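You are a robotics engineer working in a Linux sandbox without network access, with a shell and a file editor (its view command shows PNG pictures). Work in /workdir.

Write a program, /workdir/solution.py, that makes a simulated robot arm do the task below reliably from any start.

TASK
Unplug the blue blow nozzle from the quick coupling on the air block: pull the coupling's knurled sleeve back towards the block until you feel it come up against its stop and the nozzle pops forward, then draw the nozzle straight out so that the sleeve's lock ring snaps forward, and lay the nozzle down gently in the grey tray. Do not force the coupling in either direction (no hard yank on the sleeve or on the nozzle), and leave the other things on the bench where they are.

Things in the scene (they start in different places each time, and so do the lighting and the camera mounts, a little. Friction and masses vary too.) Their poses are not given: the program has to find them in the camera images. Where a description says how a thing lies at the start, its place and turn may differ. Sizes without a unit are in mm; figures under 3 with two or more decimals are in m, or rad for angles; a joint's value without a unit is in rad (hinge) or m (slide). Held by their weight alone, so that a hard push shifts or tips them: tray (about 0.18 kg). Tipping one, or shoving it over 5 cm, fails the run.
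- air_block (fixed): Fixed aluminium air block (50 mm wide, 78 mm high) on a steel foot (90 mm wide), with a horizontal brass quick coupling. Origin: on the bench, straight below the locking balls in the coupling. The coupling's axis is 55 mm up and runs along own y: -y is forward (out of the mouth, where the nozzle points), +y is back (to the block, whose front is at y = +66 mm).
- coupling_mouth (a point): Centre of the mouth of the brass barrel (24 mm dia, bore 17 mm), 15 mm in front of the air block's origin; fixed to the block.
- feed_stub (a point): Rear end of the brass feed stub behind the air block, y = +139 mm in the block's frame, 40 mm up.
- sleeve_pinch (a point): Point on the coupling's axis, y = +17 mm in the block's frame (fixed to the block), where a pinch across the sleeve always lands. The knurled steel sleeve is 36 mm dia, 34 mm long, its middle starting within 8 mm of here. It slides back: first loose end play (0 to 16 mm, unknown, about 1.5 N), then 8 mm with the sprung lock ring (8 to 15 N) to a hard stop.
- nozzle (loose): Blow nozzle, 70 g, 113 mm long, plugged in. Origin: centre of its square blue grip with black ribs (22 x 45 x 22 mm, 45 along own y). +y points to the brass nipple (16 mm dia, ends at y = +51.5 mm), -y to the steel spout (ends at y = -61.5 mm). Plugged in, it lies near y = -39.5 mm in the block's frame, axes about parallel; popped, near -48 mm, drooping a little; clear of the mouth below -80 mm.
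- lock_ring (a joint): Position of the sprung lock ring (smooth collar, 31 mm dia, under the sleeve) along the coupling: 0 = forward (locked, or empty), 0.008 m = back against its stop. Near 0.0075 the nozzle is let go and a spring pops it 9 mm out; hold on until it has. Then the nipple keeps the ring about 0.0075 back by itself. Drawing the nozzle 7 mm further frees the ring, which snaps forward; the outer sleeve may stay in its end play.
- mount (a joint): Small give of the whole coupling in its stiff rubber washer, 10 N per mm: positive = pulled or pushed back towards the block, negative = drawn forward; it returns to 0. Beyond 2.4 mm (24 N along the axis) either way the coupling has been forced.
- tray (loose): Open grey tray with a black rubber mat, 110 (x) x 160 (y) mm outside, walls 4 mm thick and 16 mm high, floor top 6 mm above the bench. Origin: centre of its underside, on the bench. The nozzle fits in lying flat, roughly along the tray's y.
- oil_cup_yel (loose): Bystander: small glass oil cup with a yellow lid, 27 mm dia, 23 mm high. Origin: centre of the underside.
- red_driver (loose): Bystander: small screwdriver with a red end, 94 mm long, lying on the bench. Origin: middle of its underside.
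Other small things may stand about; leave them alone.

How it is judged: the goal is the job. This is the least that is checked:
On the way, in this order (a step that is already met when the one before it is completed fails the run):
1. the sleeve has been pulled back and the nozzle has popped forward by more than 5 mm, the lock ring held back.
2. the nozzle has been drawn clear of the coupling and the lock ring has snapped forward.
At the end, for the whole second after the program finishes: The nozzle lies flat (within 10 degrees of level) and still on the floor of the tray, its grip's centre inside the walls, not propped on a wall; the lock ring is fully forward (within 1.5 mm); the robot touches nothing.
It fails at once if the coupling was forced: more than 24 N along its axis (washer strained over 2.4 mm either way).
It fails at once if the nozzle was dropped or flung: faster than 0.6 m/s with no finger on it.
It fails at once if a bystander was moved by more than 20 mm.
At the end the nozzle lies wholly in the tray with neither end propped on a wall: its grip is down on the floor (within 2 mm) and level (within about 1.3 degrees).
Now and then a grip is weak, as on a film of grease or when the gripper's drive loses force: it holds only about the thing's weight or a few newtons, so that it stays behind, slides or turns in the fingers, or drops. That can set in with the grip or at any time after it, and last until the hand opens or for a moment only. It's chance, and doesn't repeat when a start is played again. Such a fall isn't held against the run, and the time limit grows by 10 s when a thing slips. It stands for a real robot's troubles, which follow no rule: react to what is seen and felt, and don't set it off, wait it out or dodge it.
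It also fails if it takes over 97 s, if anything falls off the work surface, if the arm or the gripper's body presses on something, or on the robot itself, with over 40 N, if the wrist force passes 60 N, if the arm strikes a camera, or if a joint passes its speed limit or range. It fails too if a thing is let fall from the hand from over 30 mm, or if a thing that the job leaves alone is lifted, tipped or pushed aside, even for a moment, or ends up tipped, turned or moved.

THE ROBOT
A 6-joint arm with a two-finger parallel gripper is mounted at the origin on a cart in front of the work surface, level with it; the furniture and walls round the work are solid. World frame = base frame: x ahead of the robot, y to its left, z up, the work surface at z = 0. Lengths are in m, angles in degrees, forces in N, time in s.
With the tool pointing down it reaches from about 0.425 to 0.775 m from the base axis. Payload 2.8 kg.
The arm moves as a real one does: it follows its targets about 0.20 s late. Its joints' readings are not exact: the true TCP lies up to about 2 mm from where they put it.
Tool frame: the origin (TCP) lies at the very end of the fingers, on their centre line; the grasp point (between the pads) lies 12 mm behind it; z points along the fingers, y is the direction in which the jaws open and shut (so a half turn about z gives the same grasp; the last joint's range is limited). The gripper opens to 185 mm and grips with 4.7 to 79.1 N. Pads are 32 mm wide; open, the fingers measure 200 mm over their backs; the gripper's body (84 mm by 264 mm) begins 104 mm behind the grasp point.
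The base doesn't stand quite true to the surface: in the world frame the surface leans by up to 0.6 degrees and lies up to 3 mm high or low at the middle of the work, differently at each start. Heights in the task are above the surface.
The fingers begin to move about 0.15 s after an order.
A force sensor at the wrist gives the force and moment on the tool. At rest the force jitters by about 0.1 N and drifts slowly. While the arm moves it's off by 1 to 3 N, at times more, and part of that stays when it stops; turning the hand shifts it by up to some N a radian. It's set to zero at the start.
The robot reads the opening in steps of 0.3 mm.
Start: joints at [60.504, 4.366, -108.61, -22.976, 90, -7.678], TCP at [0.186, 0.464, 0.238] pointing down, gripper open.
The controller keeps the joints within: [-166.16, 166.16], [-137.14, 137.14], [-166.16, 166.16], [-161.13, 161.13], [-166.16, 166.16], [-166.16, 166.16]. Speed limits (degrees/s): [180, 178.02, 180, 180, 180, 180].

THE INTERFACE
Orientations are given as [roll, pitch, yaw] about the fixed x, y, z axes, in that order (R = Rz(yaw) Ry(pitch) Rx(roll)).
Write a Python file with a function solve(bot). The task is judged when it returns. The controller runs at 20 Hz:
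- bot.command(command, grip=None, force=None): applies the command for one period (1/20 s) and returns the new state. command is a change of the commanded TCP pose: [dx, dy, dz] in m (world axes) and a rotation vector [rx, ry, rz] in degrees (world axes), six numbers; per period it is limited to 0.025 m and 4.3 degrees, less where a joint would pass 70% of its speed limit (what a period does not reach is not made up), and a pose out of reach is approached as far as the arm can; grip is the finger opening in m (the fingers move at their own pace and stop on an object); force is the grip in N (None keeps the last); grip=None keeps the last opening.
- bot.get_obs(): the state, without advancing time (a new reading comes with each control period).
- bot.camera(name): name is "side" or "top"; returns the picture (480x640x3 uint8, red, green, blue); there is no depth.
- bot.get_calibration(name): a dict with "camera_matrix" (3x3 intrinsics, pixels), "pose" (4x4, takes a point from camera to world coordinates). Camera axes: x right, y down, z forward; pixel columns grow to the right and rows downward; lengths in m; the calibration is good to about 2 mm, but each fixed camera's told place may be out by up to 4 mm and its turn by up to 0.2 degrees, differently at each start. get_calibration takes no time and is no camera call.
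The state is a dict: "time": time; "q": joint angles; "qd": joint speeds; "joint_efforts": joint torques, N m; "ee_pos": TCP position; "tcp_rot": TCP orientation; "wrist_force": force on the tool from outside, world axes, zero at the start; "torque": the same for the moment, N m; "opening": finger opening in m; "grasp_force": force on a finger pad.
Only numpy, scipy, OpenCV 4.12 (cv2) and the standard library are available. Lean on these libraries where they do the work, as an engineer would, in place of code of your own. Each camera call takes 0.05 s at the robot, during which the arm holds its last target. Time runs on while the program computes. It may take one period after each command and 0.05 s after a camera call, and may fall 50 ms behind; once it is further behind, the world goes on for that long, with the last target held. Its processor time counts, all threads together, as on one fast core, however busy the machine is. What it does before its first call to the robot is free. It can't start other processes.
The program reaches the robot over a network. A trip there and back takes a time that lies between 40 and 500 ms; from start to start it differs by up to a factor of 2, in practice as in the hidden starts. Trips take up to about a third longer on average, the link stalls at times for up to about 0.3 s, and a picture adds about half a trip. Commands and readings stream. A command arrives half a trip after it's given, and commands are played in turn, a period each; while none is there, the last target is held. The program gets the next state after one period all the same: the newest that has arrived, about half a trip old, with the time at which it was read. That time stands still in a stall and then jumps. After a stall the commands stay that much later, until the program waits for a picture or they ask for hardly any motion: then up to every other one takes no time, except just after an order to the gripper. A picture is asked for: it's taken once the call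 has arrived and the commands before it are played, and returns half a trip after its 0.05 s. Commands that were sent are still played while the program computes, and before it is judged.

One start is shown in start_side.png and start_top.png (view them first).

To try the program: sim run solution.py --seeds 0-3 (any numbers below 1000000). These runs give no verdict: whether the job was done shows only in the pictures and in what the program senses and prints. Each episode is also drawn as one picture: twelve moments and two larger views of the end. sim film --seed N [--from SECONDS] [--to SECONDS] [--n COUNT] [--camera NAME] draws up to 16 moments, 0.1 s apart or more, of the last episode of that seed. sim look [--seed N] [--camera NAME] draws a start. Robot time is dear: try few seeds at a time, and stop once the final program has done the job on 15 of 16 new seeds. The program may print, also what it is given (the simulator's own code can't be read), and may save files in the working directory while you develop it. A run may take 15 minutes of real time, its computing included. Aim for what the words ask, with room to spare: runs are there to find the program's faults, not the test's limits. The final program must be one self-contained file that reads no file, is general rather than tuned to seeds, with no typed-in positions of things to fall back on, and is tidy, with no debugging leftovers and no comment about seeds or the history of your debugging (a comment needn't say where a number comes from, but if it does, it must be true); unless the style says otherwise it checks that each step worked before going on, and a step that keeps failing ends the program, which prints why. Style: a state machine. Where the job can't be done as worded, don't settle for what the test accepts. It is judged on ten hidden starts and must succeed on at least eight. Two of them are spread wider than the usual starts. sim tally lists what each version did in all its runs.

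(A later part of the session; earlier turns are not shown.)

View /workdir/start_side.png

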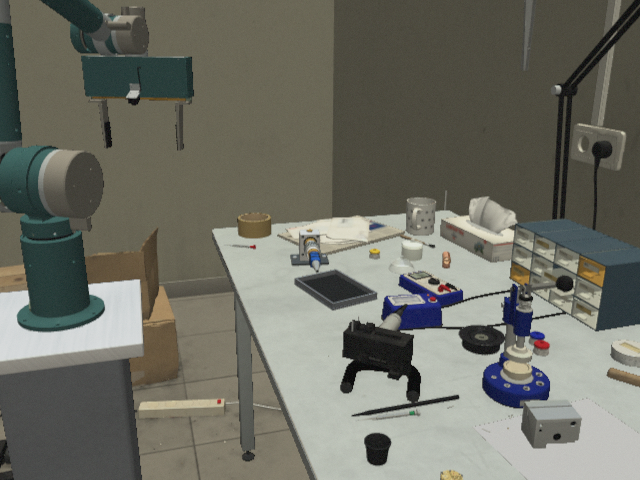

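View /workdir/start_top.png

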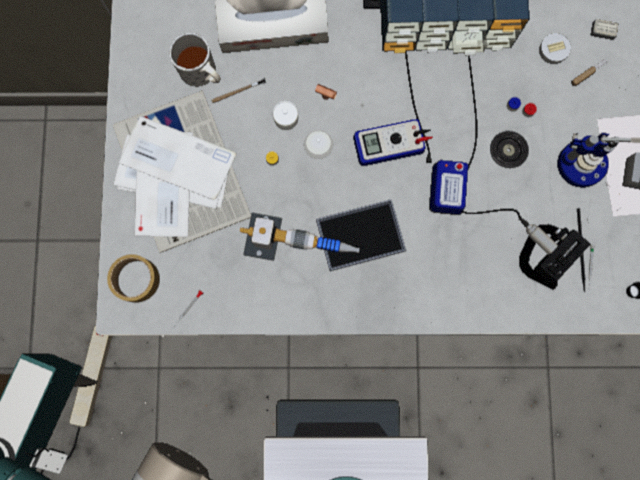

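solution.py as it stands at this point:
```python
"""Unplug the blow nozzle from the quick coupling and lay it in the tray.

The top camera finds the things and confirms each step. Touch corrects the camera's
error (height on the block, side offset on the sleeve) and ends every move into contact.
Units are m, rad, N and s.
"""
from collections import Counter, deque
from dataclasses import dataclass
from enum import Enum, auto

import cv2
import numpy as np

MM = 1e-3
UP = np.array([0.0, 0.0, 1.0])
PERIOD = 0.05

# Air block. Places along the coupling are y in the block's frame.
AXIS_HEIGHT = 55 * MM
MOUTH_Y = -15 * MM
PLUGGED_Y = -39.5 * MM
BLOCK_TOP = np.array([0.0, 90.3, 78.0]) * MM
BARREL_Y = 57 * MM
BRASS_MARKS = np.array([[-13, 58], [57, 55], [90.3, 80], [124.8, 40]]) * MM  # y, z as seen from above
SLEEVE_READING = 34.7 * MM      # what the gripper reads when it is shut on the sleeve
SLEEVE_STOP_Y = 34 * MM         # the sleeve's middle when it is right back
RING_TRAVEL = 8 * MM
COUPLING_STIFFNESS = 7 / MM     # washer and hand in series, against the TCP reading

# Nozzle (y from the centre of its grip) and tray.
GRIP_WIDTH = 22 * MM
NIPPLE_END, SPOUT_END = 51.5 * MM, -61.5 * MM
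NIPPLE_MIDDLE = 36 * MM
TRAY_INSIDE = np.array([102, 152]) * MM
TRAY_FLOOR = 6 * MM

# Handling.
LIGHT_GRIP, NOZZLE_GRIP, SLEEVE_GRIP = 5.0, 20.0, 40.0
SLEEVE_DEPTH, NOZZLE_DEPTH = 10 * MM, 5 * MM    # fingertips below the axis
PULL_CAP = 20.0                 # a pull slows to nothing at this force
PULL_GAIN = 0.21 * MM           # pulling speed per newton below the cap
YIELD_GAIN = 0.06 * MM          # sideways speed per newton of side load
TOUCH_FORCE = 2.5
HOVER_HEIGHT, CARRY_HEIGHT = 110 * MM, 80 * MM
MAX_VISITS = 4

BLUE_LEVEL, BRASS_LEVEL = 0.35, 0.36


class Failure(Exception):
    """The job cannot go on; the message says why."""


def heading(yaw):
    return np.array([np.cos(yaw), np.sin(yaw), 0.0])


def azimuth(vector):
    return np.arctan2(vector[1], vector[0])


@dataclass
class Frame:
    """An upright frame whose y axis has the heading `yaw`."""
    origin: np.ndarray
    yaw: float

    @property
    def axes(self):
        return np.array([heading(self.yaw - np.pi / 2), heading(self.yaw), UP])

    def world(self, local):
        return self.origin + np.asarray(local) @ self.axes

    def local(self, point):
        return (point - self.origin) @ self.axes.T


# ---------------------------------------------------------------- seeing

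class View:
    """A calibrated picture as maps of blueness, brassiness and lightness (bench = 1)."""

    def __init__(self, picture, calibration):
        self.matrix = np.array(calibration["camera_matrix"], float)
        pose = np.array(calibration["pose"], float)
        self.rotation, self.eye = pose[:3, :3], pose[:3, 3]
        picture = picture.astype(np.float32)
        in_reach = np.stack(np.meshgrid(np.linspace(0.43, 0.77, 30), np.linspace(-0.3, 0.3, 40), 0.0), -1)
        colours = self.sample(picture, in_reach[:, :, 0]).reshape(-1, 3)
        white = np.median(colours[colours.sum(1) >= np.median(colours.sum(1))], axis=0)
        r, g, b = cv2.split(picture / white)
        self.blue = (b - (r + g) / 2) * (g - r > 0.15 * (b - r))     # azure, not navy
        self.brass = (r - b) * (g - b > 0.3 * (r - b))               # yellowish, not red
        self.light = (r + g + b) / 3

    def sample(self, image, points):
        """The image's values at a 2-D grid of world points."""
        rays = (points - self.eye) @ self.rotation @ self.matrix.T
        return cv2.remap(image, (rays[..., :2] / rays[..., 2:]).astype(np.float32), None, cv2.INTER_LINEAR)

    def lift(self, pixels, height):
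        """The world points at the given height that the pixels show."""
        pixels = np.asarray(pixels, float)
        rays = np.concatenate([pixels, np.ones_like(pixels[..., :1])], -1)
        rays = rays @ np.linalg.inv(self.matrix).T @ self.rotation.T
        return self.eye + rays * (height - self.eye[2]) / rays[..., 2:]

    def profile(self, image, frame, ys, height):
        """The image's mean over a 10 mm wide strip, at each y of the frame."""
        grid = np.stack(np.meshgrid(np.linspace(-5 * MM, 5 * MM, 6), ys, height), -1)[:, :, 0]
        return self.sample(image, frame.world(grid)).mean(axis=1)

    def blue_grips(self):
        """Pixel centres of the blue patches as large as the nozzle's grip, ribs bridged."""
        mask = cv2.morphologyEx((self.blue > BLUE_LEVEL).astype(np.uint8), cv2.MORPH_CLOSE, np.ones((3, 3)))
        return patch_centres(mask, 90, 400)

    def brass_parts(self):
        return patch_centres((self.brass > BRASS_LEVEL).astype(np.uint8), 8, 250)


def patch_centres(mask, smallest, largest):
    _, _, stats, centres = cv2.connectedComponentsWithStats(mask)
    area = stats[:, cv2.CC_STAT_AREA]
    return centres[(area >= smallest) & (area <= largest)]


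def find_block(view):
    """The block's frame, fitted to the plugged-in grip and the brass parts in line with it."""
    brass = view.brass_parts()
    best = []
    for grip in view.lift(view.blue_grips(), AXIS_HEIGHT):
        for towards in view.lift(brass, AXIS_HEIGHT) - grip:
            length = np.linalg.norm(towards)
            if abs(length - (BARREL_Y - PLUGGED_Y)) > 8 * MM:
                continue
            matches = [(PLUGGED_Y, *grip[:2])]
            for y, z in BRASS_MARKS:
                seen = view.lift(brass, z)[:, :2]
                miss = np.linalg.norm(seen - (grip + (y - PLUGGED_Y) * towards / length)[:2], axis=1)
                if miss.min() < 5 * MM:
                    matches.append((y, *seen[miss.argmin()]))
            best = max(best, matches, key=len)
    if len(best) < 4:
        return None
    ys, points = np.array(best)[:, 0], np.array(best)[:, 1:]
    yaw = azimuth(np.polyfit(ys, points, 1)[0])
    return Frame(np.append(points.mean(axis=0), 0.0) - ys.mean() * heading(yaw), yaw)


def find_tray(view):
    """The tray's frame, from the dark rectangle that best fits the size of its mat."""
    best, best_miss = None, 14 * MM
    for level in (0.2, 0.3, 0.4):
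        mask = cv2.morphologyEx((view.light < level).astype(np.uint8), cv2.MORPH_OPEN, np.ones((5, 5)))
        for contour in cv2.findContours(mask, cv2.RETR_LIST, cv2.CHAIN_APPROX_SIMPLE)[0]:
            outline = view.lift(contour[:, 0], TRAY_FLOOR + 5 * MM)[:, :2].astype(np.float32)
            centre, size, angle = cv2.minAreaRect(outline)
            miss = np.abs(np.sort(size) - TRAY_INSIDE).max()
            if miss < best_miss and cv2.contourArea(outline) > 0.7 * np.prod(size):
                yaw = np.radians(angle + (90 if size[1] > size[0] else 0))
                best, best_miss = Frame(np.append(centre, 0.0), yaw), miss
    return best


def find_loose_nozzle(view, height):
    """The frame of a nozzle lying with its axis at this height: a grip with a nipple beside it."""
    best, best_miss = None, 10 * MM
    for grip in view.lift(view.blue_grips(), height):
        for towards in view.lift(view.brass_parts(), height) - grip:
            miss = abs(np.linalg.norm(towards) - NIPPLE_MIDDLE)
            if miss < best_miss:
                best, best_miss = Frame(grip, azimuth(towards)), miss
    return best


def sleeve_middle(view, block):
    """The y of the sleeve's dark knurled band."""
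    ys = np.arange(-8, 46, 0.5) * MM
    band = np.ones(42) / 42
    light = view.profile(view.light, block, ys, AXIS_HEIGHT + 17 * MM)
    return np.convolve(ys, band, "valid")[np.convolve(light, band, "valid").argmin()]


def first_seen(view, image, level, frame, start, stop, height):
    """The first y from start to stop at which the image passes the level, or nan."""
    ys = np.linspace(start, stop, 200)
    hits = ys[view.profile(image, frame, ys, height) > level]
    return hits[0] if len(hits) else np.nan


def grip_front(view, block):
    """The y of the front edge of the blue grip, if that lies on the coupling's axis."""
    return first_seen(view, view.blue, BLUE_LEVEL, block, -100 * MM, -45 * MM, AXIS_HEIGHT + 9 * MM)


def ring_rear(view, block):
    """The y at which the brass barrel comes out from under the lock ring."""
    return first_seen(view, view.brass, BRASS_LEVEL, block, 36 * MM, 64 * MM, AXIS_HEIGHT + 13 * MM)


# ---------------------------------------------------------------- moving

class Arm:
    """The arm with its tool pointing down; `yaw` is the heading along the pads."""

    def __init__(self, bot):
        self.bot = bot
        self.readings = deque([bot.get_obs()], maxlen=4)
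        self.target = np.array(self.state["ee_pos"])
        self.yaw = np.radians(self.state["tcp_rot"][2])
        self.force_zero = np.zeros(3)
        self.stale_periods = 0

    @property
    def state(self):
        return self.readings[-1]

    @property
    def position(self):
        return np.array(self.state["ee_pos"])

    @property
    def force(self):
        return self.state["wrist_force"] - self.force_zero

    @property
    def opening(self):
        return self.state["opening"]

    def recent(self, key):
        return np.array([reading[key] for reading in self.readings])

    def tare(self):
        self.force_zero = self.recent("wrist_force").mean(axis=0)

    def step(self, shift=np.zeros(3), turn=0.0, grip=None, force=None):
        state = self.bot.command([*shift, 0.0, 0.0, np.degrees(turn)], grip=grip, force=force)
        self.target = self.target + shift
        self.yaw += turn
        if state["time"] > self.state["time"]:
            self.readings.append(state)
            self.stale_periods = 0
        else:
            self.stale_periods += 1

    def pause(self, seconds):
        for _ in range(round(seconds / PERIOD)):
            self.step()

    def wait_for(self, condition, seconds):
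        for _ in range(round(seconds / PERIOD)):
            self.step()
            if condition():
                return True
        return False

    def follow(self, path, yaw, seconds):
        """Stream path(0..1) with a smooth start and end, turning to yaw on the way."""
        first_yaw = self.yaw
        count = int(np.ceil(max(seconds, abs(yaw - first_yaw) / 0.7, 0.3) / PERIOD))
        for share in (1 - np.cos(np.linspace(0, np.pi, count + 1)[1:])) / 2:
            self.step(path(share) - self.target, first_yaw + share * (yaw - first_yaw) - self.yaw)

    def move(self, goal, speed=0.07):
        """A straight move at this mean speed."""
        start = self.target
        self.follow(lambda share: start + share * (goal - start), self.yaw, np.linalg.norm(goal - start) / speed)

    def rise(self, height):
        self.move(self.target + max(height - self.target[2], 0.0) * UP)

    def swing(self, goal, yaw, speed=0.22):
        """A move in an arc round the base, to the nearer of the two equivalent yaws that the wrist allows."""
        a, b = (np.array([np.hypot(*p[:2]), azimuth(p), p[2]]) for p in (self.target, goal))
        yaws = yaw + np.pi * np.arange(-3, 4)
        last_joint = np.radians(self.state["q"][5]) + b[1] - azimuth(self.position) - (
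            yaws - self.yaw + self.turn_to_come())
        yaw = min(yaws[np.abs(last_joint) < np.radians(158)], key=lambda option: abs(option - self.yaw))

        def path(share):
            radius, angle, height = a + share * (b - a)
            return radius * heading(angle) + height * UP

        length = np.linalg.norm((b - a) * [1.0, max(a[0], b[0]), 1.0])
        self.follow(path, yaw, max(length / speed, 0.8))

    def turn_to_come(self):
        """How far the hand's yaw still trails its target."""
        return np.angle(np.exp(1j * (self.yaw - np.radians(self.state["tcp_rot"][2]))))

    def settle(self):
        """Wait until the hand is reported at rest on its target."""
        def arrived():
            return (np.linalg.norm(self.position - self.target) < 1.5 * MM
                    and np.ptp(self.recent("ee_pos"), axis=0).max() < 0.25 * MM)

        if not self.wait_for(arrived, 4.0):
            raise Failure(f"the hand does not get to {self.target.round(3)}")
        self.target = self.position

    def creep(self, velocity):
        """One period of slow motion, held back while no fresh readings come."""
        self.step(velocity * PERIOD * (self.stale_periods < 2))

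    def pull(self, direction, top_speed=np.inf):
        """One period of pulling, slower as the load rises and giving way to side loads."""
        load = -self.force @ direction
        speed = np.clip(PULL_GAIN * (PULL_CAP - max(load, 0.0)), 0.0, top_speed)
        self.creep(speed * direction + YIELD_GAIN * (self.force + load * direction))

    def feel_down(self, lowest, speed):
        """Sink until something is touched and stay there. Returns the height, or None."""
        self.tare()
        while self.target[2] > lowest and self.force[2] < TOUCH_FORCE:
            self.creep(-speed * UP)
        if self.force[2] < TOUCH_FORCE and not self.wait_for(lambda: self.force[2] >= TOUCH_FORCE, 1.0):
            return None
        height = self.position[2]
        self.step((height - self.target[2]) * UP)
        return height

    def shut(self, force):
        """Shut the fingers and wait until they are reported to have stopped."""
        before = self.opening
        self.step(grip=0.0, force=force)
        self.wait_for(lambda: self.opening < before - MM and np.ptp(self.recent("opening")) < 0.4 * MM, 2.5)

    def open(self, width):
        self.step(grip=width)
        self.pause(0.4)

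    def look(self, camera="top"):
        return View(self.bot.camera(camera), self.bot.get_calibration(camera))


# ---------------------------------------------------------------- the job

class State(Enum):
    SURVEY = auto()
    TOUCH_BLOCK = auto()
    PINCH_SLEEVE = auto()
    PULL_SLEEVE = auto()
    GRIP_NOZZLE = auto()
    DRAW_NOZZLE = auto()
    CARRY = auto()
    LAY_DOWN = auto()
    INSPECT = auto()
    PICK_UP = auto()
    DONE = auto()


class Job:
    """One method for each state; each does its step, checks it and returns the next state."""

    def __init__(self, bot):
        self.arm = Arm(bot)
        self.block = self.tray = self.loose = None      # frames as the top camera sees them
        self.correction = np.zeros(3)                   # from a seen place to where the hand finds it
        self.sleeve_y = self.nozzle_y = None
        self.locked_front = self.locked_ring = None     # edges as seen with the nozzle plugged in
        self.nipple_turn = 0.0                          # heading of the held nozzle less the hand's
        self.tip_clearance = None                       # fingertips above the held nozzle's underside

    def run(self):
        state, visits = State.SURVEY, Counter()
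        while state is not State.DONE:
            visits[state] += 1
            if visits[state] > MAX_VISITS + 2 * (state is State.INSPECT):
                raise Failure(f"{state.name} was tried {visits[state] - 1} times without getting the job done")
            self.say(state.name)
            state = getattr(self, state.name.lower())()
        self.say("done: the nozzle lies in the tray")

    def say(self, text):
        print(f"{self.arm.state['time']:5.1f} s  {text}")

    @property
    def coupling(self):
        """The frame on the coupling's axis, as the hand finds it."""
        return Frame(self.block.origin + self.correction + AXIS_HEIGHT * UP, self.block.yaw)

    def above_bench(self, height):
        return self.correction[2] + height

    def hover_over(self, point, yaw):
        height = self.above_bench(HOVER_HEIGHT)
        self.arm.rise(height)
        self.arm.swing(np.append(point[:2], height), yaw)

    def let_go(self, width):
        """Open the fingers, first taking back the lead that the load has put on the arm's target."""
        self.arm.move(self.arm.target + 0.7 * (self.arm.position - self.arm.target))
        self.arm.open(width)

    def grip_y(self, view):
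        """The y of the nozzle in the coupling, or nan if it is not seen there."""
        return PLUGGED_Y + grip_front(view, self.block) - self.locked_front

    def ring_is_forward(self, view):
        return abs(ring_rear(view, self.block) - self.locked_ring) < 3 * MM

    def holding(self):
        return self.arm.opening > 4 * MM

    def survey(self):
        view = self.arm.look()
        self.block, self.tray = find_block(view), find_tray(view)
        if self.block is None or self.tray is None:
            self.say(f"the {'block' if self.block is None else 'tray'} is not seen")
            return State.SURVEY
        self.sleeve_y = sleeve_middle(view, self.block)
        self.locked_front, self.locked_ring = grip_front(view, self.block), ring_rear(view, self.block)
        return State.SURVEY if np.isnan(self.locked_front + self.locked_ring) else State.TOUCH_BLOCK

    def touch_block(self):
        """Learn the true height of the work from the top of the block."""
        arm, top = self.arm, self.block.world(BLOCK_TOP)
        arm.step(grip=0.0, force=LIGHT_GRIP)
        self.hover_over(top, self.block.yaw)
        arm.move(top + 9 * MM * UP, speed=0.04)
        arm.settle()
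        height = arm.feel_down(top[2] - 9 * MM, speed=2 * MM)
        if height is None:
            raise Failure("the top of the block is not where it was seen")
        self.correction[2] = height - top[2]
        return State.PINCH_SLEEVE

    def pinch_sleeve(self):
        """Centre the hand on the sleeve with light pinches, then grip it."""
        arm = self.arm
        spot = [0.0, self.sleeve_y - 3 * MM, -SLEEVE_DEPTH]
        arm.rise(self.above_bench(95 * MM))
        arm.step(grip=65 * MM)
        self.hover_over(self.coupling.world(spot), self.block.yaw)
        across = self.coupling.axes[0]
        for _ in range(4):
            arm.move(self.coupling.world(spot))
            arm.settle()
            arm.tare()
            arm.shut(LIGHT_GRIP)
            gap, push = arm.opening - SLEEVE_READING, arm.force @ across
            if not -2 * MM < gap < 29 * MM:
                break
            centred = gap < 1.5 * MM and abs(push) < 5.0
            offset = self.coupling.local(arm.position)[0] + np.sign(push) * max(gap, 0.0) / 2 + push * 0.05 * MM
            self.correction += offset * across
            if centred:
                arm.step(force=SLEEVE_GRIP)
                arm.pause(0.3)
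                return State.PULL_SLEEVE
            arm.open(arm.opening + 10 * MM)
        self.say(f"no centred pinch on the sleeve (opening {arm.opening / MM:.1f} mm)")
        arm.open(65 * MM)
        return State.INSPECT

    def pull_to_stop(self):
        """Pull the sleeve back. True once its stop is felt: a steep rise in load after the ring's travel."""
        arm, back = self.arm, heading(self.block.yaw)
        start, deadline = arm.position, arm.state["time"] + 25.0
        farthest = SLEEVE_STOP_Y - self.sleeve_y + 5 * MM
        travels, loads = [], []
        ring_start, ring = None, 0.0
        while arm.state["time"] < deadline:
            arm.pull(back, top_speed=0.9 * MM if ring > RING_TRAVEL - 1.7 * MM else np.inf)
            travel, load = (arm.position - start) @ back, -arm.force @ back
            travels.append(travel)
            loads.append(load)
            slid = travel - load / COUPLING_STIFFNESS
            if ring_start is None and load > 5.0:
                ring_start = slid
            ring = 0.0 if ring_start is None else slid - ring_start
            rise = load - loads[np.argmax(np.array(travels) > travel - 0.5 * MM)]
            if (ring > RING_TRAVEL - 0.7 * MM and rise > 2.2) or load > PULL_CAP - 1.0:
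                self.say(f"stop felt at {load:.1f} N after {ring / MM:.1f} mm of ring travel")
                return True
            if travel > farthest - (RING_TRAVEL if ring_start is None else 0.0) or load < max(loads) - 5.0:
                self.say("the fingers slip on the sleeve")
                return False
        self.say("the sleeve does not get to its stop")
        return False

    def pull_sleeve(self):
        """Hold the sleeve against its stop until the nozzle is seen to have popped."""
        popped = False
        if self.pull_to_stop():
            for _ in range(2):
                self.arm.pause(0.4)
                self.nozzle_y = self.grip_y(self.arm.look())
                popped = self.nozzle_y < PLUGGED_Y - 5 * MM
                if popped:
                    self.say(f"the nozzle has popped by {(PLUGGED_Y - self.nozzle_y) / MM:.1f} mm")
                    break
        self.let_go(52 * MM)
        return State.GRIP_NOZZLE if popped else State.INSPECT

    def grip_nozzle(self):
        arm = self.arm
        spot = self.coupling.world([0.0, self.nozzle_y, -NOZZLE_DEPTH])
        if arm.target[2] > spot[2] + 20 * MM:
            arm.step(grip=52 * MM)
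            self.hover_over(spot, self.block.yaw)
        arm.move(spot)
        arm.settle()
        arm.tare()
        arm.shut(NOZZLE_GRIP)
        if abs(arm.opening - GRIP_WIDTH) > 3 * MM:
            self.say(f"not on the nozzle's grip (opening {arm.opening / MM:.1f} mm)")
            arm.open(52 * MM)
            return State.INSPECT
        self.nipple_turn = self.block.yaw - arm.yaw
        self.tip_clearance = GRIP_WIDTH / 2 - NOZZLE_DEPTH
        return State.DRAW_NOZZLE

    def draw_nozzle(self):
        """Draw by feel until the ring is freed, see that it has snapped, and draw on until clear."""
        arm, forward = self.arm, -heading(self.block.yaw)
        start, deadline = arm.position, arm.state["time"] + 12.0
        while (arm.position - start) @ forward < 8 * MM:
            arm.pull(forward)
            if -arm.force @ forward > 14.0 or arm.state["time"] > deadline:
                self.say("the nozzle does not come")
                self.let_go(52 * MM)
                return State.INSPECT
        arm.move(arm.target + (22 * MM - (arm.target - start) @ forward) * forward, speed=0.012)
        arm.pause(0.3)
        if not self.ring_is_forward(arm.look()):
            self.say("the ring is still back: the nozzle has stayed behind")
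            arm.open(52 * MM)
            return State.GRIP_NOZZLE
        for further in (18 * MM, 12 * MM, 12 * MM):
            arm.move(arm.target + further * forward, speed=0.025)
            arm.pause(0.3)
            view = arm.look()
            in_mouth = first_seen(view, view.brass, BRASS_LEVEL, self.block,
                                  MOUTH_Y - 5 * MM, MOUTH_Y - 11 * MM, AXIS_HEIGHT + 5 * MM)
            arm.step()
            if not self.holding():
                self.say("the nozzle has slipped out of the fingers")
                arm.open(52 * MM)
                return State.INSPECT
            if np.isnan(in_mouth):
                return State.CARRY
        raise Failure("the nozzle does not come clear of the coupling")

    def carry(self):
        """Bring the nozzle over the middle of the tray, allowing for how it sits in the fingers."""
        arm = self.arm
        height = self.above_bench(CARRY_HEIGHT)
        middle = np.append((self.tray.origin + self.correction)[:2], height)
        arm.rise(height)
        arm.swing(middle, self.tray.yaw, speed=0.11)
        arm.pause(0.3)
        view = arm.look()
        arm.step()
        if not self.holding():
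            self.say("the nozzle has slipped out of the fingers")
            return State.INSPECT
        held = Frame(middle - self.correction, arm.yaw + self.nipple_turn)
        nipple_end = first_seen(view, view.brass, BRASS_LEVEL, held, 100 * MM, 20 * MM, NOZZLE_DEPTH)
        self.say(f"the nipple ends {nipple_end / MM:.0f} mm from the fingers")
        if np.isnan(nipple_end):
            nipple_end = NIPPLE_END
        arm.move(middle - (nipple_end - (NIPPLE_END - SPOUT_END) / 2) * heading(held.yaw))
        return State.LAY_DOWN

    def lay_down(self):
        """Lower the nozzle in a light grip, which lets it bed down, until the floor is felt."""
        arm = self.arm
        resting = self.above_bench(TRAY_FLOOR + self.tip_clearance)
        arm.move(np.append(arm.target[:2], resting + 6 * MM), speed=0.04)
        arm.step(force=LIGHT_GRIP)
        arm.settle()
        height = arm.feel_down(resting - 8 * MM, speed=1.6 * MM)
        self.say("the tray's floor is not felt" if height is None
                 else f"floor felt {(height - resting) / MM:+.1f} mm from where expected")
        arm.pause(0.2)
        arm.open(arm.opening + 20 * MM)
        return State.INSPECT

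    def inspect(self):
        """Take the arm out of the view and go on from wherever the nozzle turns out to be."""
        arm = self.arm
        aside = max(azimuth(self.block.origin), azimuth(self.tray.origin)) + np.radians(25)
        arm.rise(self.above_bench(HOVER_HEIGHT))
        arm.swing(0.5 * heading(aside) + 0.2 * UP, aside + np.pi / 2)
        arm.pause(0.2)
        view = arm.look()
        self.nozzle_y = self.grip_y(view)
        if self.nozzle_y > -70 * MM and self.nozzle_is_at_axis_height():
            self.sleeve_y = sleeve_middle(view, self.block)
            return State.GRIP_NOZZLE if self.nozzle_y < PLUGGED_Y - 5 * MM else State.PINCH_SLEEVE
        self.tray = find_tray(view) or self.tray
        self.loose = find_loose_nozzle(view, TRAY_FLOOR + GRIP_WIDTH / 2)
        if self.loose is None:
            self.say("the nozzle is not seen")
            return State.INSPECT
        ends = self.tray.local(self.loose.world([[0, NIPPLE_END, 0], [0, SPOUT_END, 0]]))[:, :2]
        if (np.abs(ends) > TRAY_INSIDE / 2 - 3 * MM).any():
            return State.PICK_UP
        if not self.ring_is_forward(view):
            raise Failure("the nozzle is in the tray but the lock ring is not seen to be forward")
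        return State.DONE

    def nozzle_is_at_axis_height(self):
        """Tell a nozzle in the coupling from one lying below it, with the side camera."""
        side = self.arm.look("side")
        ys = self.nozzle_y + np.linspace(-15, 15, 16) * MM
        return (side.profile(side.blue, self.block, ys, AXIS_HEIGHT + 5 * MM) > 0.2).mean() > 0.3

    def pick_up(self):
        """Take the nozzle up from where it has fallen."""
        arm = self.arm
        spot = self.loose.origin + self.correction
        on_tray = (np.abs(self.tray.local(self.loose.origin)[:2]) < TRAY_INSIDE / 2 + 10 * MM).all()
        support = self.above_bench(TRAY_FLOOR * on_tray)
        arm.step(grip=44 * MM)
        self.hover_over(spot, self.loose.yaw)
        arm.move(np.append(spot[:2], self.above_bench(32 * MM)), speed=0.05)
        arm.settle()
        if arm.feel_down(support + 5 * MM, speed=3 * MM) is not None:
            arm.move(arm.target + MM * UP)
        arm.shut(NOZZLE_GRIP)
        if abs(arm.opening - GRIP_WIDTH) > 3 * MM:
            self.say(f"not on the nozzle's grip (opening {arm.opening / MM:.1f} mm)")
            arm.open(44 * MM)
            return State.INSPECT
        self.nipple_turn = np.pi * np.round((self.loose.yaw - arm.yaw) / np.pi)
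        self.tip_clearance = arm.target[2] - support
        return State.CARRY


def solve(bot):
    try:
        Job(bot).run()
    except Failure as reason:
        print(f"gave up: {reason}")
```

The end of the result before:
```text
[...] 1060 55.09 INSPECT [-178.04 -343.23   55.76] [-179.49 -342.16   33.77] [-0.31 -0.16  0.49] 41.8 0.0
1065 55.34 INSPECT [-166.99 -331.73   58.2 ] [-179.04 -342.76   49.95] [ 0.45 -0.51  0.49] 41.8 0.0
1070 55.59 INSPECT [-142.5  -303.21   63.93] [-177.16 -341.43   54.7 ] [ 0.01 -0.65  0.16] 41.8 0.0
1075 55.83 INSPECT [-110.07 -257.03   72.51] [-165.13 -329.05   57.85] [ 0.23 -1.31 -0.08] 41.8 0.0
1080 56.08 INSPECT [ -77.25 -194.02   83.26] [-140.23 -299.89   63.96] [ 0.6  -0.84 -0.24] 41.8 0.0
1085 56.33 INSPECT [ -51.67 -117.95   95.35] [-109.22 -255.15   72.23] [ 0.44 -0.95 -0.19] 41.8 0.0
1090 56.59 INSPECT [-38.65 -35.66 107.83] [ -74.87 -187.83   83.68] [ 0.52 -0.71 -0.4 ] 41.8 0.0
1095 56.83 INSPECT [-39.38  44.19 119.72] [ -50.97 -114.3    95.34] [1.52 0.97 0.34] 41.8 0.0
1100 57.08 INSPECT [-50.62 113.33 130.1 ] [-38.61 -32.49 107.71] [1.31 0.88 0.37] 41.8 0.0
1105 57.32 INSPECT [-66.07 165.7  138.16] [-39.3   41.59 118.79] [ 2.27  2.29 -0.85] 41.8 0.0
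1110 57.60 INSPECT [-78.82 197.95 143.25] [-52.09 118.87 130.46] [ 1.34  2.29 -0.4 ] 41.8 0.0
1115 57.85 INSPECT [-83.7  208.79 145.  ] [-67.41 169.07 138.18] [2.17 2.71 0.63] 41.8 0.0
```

```bash
cd /workdir; cat > dev/exp2.py <<'E'
import sys, types, numpy as np
_m=types.ModuleType('sol'); sys.modules['sol']=_m
exec(compile(open('/workdir/solution.py').read(),'solution.py','exec'),_m.__dict__)
MM=1e-3; UP=_m.UP
def solve(bot):
    j=_m.Job(bot); j.survey(); a=j.arm
    top=j.block.world(_m.BLOCK_TOP); a.step(grip=0.,force=5); j.hover_over(top,j.block.yaw); a.move(top+7*MM*UP,.04); a.settle()
    j.correction[2]=a.feel_down(top[2]-9*MM,1*MM)-top[2]
    j.pinch_sleeve(); a.step(force=5); print(j.block.axes@j.correction*1e3, a.opening, j.block.origin, np.degrees(j.block.yaw))
    for h in (1,3,5,7,8.5,10,11.5,13,14.5,16,17):
        a.open(44*MM); a.move(j.coupling.world([0,j.sleeve_y,h*MM])); a.pause(.9); a.tare(); z0=j.coupling.local(a.position)*1e3
        a.shut(5.); a.pause(.2)
        print(h,z0.round(2),(j.coupling.local(a.position)*1e3).round(2),round(a.opening*1e3,1),(j.block.axes@a.force).round(1))
E
sim run dev/exp2.py --seeds 28; sim run dev/exp2.py --seeds 13
```

```text
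seed 28: ran (48.07 s)
  peaks (forces smoothed over 0.04 s; joint_speed as a share of its limit): {'wrist_N': 12.16, 'joint_speed': 0.17}
  printed:
    [1.65003354e+00 1.93766336e-16 3.37455171e+00] 0.034631999999999996 [0.52895339 0.17237488 0.        ] 71.45111697186114
    1 [-0.55 17.78  0.58] [-0.28 17.85  0.91] 34.6 [ 2.2 -0.5 -2. ]
    3 [-0.45 17.83  2.8 ] [-0.33 17.84  2.87] 34.6 [ 2.3 -0.4 -1.9]
    5 [-0.5  17.8   4.77] [-0.28 17.87  4.92] 34.3 [ 2.  -0.3 -1.8]
    7 [-0.58 17.95  6.76] [-0.15 18.12  7.24] 30.3 [ 1.9 -0.5  0.5]
    8.5 [-0.83 17.77  8.05] [-0.33 17.97  8.59] 27.8 [ 3.3 -0.8  0.6]
    10 [-0.58 17.95  9.78] [-0.   17.89 10.21] 24.6 [0.1 0.4 0.3]
    11.5 [-0.25 17.73 11.39] [-0.18 17.74 11.53] 21.8 [1.6 0.1 0.1]
    13 [-0.37 17.68 12.79] [-0.13 17.77 12.98] 18.7 [ 0.8 -0.4  0.5]
    14.5 [-0.52 17.97 14.34] [-0.3  18.   14.62] 15.6 [ 2.1 -0.1  0.4]
    16 [-0.54 17.91 15.8 ] [ 0.03 18.23 16.66] 9.4 [-0.4 -0.8  3.4]
    17 [-0.57 17.89 16.77] [-0.37 17.83 17.07] 0.6 [ 0.9 -0.1  1.1]
seed 28 drawn, picture: /workdir/pics/film_8_28.png
1 run
seed 13: ran (51.53 s)
  peaks (forces smoothed over 0.04 s; joint_speed as a share of its limit): {'wrist_N': 14.65, 'joint_speed': 0.18}
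  printed:
    [-6.05145756e+00 -6.12124808e-16 -1.30868825e-01] 0.034631999999999996 [0.65491498 0.0524762  0.        ] 80.49907919570322
    1 [-0.46 24.76  0.91] [-0.11 24.84  1.33] 34.6 [ 1.6 -0.1 -1.8]
    3 [-0.23 24.83  3.22] [-0.13 24.82  3.32] 34.6 [ 2.1 -0.1 -1.2]
    5 [-0.26 24.82  5.2 ] [-0.1  24.81  5.34] 34.3 [ 1.5 -0.4 -2.1]
    7 [-0.24 24.8   7.22] [-0.19 24.8   7.26] 30.6 [ 2.7  0.1 -0.1]
    8.5 [-0.27 24.79  8.7 ] [-0.08 24.82  8.88] 27.5 [ 1.7 -0.2 -0.6]
    10 [-0.65 25.02  9.93] [-0.08 25.09 10.44] 24.3 [ 2.   0.1 -0.5]
    11.5 [-0.24 25.11 11.82] [-0.14 24.94 11.87] 21.5 [2.6 1.  0.5]
    13 [-0.26 24.85 13.22] [2.000e-02 2.465e+01 1.341e+01] 18.4 [ 1.5  1.  -0.5]
    14.5 [-0.15 24.61 14.77] [-0.11 24.6  14.8 ] 15.6 [ 1.9 -0.2 -0.2]
    16 [-0.23 24.6  16.18] [ 0.23 24.68 16.87] 9.4 [-0.7 -0.3  2.2]
    17 [-0.28 24.6  17.14] [-0.19 25.06 17.33] 0.6 [-0.1  0.   0.1]
seed 13 drawn, picture: /workdir/pics/film_9_13.png
1 run
```

```bash
cd /workdir; python3 - <<'E'
s=open('solution.py').read()
def rep(a,b):
    global s
    assert s.count(a)==1,(s.count(a),a)
    s=s.replace(a,b)
def between(a,b,new):
    global s
    i=s.index(a); j=s.index(b,i); s=s[:i]+new+s[j:]
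rep('''The top camera finds the things and confirms each step. Touch corrects the camera's
error (height on the block, side offset on the sleeve) and ends every move into contact.
''','''The top camera finds the things and confirms each step. Light pinches on the sleeve take out
the camera's error in side offset and height, and the wrist force governs every pull.
''')
rep("BLOCK_TOP = np.array([0.0, 90.3, 78.0]) * MM\n","")
rep('''SLEEVE_STOP_Y =''','''SHOULDER_READING = 45 * MM      # on its shoulder it reads this less twice the fingertips' height over the axis
SLEEVE_STOP_Y =''')
rep('''COUPLING_STIFFNESS = 7 / MM     # washer and hand in series, against the TCP reading
''','''WASHER_STIFFNESS = 10 / MM
PULL_STIFFNESS = 7 / MM         # washer and hand in series, against the TCP reading
''')
rep("load / COUPLING_STIFFNESS","load / PULL_STIFFNESS")
rep("NIPPLE_MIDDLE = 36 * MM\n","NIPPLE_MIDDLE = 36 * MM\nDROOP = 4.5 * MM                # how much lower than level a popped nozzle's grip reaches\n")
rep("TRAY_FLOOR = 6 * MM\n","TRAY_FLOOR, TRAY_RIM = 6 * MM, 16 * MM\n")
rep("10 * MM, 5 * MM    # fingertips","10 * MM, 7 * MM    # fingertips")
rep('''            if miss < best_miss:
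                best, best_miss = Frame(grip, azimuth(towards)), miss
''','''            frame = Frame(grip, azimuth(towards))
            ends = np.array([-18, 18]) * MM
            if miss < best_miss and view.profile(view.blue, frame, ends, 0.0).min() > BLUE_LEVEL / 2:
                best, best_miss = frame, miss
''')
between("    def __init__(self, bot):\n        self.bot = bot","    @property\n    def state",'''    def __init__(self, bot):
        self.bot = bot
        self.readings = deque([bot.get_obs()], maxlen=4)
        self.target, self.yaw = self.position, np.radians(self.state["tcp_rot"][2])
        self.wrist_offset = np.radians(self.state["q"][5]) + self.yaw - azimuth(self.target)
        self.force_zero = np.zeros(3)
        self.stale_periods = 0

''')
between("        last_joint = ","        yaw = min(",'''        last_joint = self.wrist_offset + b[1] - yaws
''')
between("    def turn_to_come","    def creep",'''    def settle(self):
        """Wait until the hand is reported at rest on its target."""
        def arrived():
            return (np.linalg.norm(self.position - self.target) < 2 * MM
                    and np.ptp(self.recent("ee_pos"), axis=0).max() < 0.2 * MM)

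        self.pause(0.6)
        if not self.wait_for(arrived, 4.0):
            raise Failure(f"the hand does not get to {self.target.round(3)}")

    def run_in(self, goal, direction):
        """Arrive moving in this direction, so that no joint's friction holds back a pull that follows."""
        self.move(goal - 3 * MM * direction)
        self.move(goal, speed=0.008)

''')
rep('''    def shut(self, force):
        """Shut the fingers and wait until they are reported to have stopped."""
        before''','''    def shut(self, force):
        """Shut the fingers and wait until they are reported to have stopped."""
        self.tare()
        before''')
rep("    TOUCH_BLOCK = auto()","    FEEL_SLEEVE = auto()")
rep("State.TOUCH_BLOCK","State.FEEL_SLEEVE")
rep('''        self.tip_clearance = None                       # fingertips above the held nozzle's underside
''','''        self.tip_clearance = None                       # fingertips above the held nozzle's underside
        self.askew = False                              # the held nozzle may have turned in the fingers
        self.aside = np.radians(25)                     # how far the arm swings out of the view
''')
between("    def hover_over","    def let_go",'''    def hover_over(self, point, yaw, opening):
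        height = self.above_bench(HOVER_HEIGHT)
        self.arm.step(grip=opening)
        self.arm.rise(height)
        self.arm.swing(np.append(point[:2], height), yaw)

    def work_at(self, spot, opening):
        """Come over this spot on the coupling, unless the open fingers straddle the coupling already."""
        if self.arm.target[2] > self.above_bench(AXIS_HEIGHT + 30 * MM):
            self.hover_over(spot, self.block.yaw, opening)

''')
between("    def ring_is_forward","    def holding",'''    def ring_back(self, view):
        """How far the lock ring is back, or nan if it is not seen."""
        return ring_rear(view, self.block) - self.locked_ring

''')
between("    def touch_block","    def pull_to_stop",'''    def pinch_lightly(self, height):
        """Pinch the sleeve with the fingertips this high over its axis. Returns the hand's place there."""
        spot = self.coupling.world([0.0, self.sleeve_y, height])
        self.work_at(spot, 65 * MM)
        self.arm.move(spot)
        self.arm.settle()
        self.arm.shut(LIGHT_GRIP)
        return self.coupling.local(self.arm.position)

    def feel_sleeve(self):
        """Find the coupling's true side offset and height from where the fingers stop on the sleeve."""
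        arm, across = self.arm, self.coupling.axes[0]
        place = self.pinch_lightly(-SLEEVE_DEPTH)
        gap, push = arm.opening - SLEEVE_READING, arm.force @ across
        arm.open(65 * MM)
        if not -2 * MM < gap < 28 * MM:
            self.say(f"the pinch is {gap / MM:+.1f} mm off the sleeve's width")
            return State.INSPECT
        self.correction += (place[0] + np.sign(push) * max(gap, 0.0) / 2 + push * 0.05 * MM) * across
        for _ in range(3):
            place = self.pinch_lightly(10.5 * MM)
            reading = arm.opening
            arm.open(50 * MM)
            self.correction[2] += place[2] - min((SHOULDER_READING - reading) / 2, 18 * MM)
            if 10 * MM < reading < SLEEVE_READING - MM:
                self.gauged = True
                return State.PINCH_SLEEVE
        raise Failure("the sleeve's shoulder is not felt")

    def pinch_sleeve(self):
        arm = self.arm
        spot = self.coupling.world([0.0, self.sleeve_y - 3 * MM, -SLEEVE_DEPTH])
        self.work_at(spot, 52 * MM)
        arm.run_in(spot, heading(self.block.yaw))
        arm.settle()
        arm.shut(LIGHT_GRIP)
        if abs(arm.opening - SLEEVE_READING) > 1.5 * MM:
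            self.say(f"not centred on the sleeve (opening {arm.opening / MM:.1f} mm)")
            arm.open(65 * MM)
            return State.FEEL_SLEEVE
        arm.step(force=SLEEVE_GRIP)
        arm.pause(0.3)
        return State.PULL_SLEEVE

''')
rep("        self.sleeve_y = self.nozzle_y = None\n","        self.gauged = False                             # the correction has been measured\n        self.sleeve_y = self.nozzle_y = None\n")
rep('''                self.nozzle_y = self.grip_y(self.arm.look())
''','''                give = -self.arm.force @ heading(self.block.yaw) / WASHER_STIFFNESS
                self.nozzle_y = self.grip_y(self.arm.look()) - give
''')
between("        if arm.target[2] > spot[2] + 20","        arm.shut(NOZZLE_GRIP)",'''        self.work_at(spot, 52 * MM)
        arm.run_in(spot, -heading(self.block.yaw))
        arm.settle()
''')
rep("GRIP_WIDTH / 2 - NOZZLE_DEPTH\n","GRIP_WIDTH / 2 - NOZZLE_DEPTH + DROOP\n")
rep("        if not self.ring_is_forward(arm.look()):","        if self.ring_back(arm.look()) > RING_TRAVEL / 2:")
between('        self.say(f"the nipple ends','    def nozzle_is_at_axis_height','''        self.askew = not 40 * MM < nipple_end < 80 * MM
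        if self.askew:
            self.say("the nozzle is not seen to sit level in the fingers")
            nipple_end = NIPPLE_END
        arm.move(middle - (nipple_end - (NIPPLE_END - SPOUT_END) / 2) * heading(held.yaw))
        return State.LAY_DOWN

    def lay_down(self):
        """Lower the nozzle until the floor is felt, bed it down in a light grip and let go."""
        arm, floor = self.arm, self.above_bench(TRAY_FLOOR)
        bedded = np.append(arm.target[:2], floor + 8 * MM)
        if self.askew:
            self.lay_over(bedded)
        else:
            expected = floor + self.tip_clearance
            arm.move(np.append(arm.target[:2], expected + 6 * MM), speed=0.04)
            arm.settle()
            height = arm.feel_down(floor - 4 * MM, speed=1.5 * MM)
            self.say("the tray's floor is not felt" if height is None
                     else f"floor felt {(height - expected) / MM:+.1f} mm from where expected")
            bedded[2] = min(bedded[2], arm.target[2] - 0.5 * MM)
            arm.step(force=LIGHT_GRIP)
            arm.move(bedded, speed=0.008)
        arm.pause(0.3)
        arm.open(max(arm.opening, GRIP_WIDTH) + 18 * MM)
        return State.INSPECT

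    def lay_over(self, end):
        """Come down in a quarter circle, which rolls a nozzle hanging nipple down on to its side."""
        arm, radius = self.arm, 60 * MM
        to_nipple = heading(arm.yaw + self.nipple_turn)

        def path(share):
            angle = share * np.pi / 2
            return end + radius * ((1 - np.sin(angle)) * to_nipple + np.cos(angle) * UP)

        arm.move(path(0.0))
        arm.follow(lambda share: path(0.2 * share), arm.yaw, 0.6)
        arm.step(force=2 * LIGHT_GRIP)
        arm.follow(lambda share: path(0.2 + 0.8 * share), arm.yaw, 3.0)

    def inspect(self):
        """Take the arm out of the view and go on from wherever the nozzle turns out to be."""
        arm = self.arm
        aside = max(azimuth(self.block.origin), azimuth(self.tray.origin)) + self.aside
        arm.rise(self.above_bench(HOVER_HEIGHT))
        arm.swing(0.5 * heading(aside) + 0.2 * UP, aside + np.pi / 2)
        arm.pause(0.2)
        view = arm.look()
        self.nozzle_y = self.grip_y(view)
        if self.nozzle_y > -70 * MM and self.nozzle_is_at_axis_height():
            self.sleeve_y = sleeve_middle(view, self.block)
            if self.nozzle_y < PLUGGED_Y - 5 * MM:
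                return State.GRIP_NOZZLE
            return State.PINCH_SLEEVE if self.gauged else State.FEEL_SLEEVE
        self.tray = find_tray(view) or self.tray
        self.loose = find_loose_nozzle(view, TRAY_FLOOR + GRIP_WIDTH / 2)
        if self.loose is None:
            self.say("the nozzle is not seen")
            self.aside = min(self.aside + np.radians(15), np.radians(55))
            return State.INSPECT
        ends = self.tray.local(self.loose.world([[0, NIPPLE_END, 0], [0, SPOUT_END, 0]]))[:, :2]
        if (np.abs(ends) > TRAY_INSIDE / 2 - 3 * MM).any():
            self.say("the nozzle does not lie clear of the walls in the tray")
            return State.PICK_UP
        if not abs(self.ring_back(view)) < 3 * MM:
            raise Failure("the nozzle is in the tray but the lock ring is not seen to be forward")
        return State.DONE

''')
rep('''        return (side.profile(side.blue, self.block, ys, AXIS_HEIGHT + 5 * MM) > 0.2).mean() > 0.3
''','''        blue = cv2.dilate(side.blue, np.ones((5, 5)))
        return side.profile(blue, self.block, ys, AXIS_HEIGHT + 5 * MM).mean() > 0.15
''')
between("        arm.step(grip=44 * MM)","        arm.shut(NOZZLE_GRIP)\n        if abs(arm.opening - GRIP_WIDTH) > 3 * MM:\n            self.say(f\"not on the nozzle's grip (opening {arm.opening / MM:.1f} mm)\")\n            arm.open(44",'''        self.hover_over(spot, self.loose.yaw, 46 * MM)
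        arm.move(np.append(spot[:2], self.above_bench(TRAY_RIM + 5 * MM)), speed=0.05)
        arm.settle()
        if arm.feel_down(support + 7 * MM, speed=1.7 * MM) is not None:
            arm.move(arm.target + MM * UP)
''')
rep("arm.open(44 * MM)","arm.open(46 * MM)")
open('solution.py','w').write(s)
E
cat > dev/t4.py <<'E'
import sys;sys.path.insert(0,'.')
from solution import *
import pickle,glob
for f in sorted(glob.glob('data/run*')):
    d=pickle.load(open(f,'rb')); p=d['pics'][-1]
    v=View(p[2],d['cal']); n=find_loose_nozzle(v,.017); t=find_tray(v)
    if n: print(f,t.local(n.origin).round(4),np.degrees(n.yaw-t.yaw),np.sort(np.linalg.norm(v.lift(v.brass_parts(),.017)-n.origin,axis=1))[:2],v.profile(v.blue,n,np.array([-.018,.018]),0.))
for f in sorted(glob.glob('data/cap*')):
    d=pickle.load(open(f,'rb')); b=find_block(View(d['top'][0],d['top_cal'])); s=View(d['side'][0],d['side_cal'])
    blue=cv2.dilate(s.blue,np.ones((5,5)))
    print([round(float(s.profile(blue,b,PLUGGED_Y+np.linspace(-15,15,16)*MM,AXIS_HEIGHT+5*MM+dz*MM).mean()),2) for dz in (-10,0,10,20,30,44)])
E
python3 dev/t4.py; sim run dev/logged.py --seeds 28; sim run dev/logged.py --seeds 9
```

```text
data/run_217770005.pkl [0.0015 0.0044 0.017 ] 0.13725457945093056 [0.03847646 0.15465265] [0.71455884 0.725992  ]
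data/run_217770377.pkl [-0.001   0.0048  0.017 ] 0.12861313310664968 [0.03753757 0.3839344 ] [0.77808696 0.7665258 ]
[0.52, 0.58, 0.4, 0.05, 0.04, 0.01]
[0.4, 0.57, 0.49, 0.16, 0.06, 0.05]
[0.46, 0.58, 0.5, 0.1, 0.06, 0.04]
seed 28: ran (48.77 s)
  peaks (forces smoothed over 0.04 s; joint_speed as a share of its limit): {'wrist_N': 17.32, 'joint_speed': 0.27}
  printed:
      0.0 s  SURVEY
      0.0 s  FEEL_SLEEVE
      8.6 s  PINCH_SLEEVE
     11.4 s  PULL_SLEEVE
     22.0 s  stop felt at 16.3 N after 8.1 mm of ring travel
     22.4 s  the nozzle has popped by 8.3 mm
     23.6 s  GRIP_NOZZLE
     26.6 s  DRAW_NOZZLE
     32.6 s  CARRY
     35.7 s  LAY_DOWN
     42.0 s  floor felt +1.7 mm from where expected
     43.1 s  INSPECT
     46.9 s  done: the nozzle lies in the tray
    /workdir/data/run_218297360.pkl block [0.529 0.172 0.   ] 71 tray [ 0.568 -0.047  0.   ] 105 corr [1.3 0.  3.4] sleeve 17.2
seed 28 drawn, picture: /workdir/pics/film_10_28.png
1 run
seed 9: ran (52.83 s, 0.05 s of it while the program computed)
  peaks (forces smoothed over 0.04 s; joint_speed as a share of its limit): {'wrist_N': 19.74, 'joint_speed': 0.24}
  printed:
      0.0 s  SURVEY
      0.0 s  FEEL_SLEEVE
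      9.7 s  PINCH_SLEEVE
     12.7 s  PULL_SLEEVE
     26.8 s  stop felt at 16.4 N after 8.1 mm of ring travel
     27.2 s  the nozzle has popped by 7.2 mm
     28.4 s  GRIP_NOZZLE
     31.4 s  DRAW_NOZZLE
     37.7 s  CARRY
     41.2 s  LAY_DOWN
     46.2 s  floor felt +3.3 mm from where expected
     47.5 s  INSPECT
     50.9 s  done: the nozzle lies in the tray
    /workdir/data/run_218352586.pkl block [0.636 0.002 0.   ] 101 tray [ 0.482 -0.152  0.   ] 67 corr [-4.2 -0.  -0.8] sleeve 10.8
seed 9 drawn, picture: /workdir/pics/film_11_9.png
1 run
```

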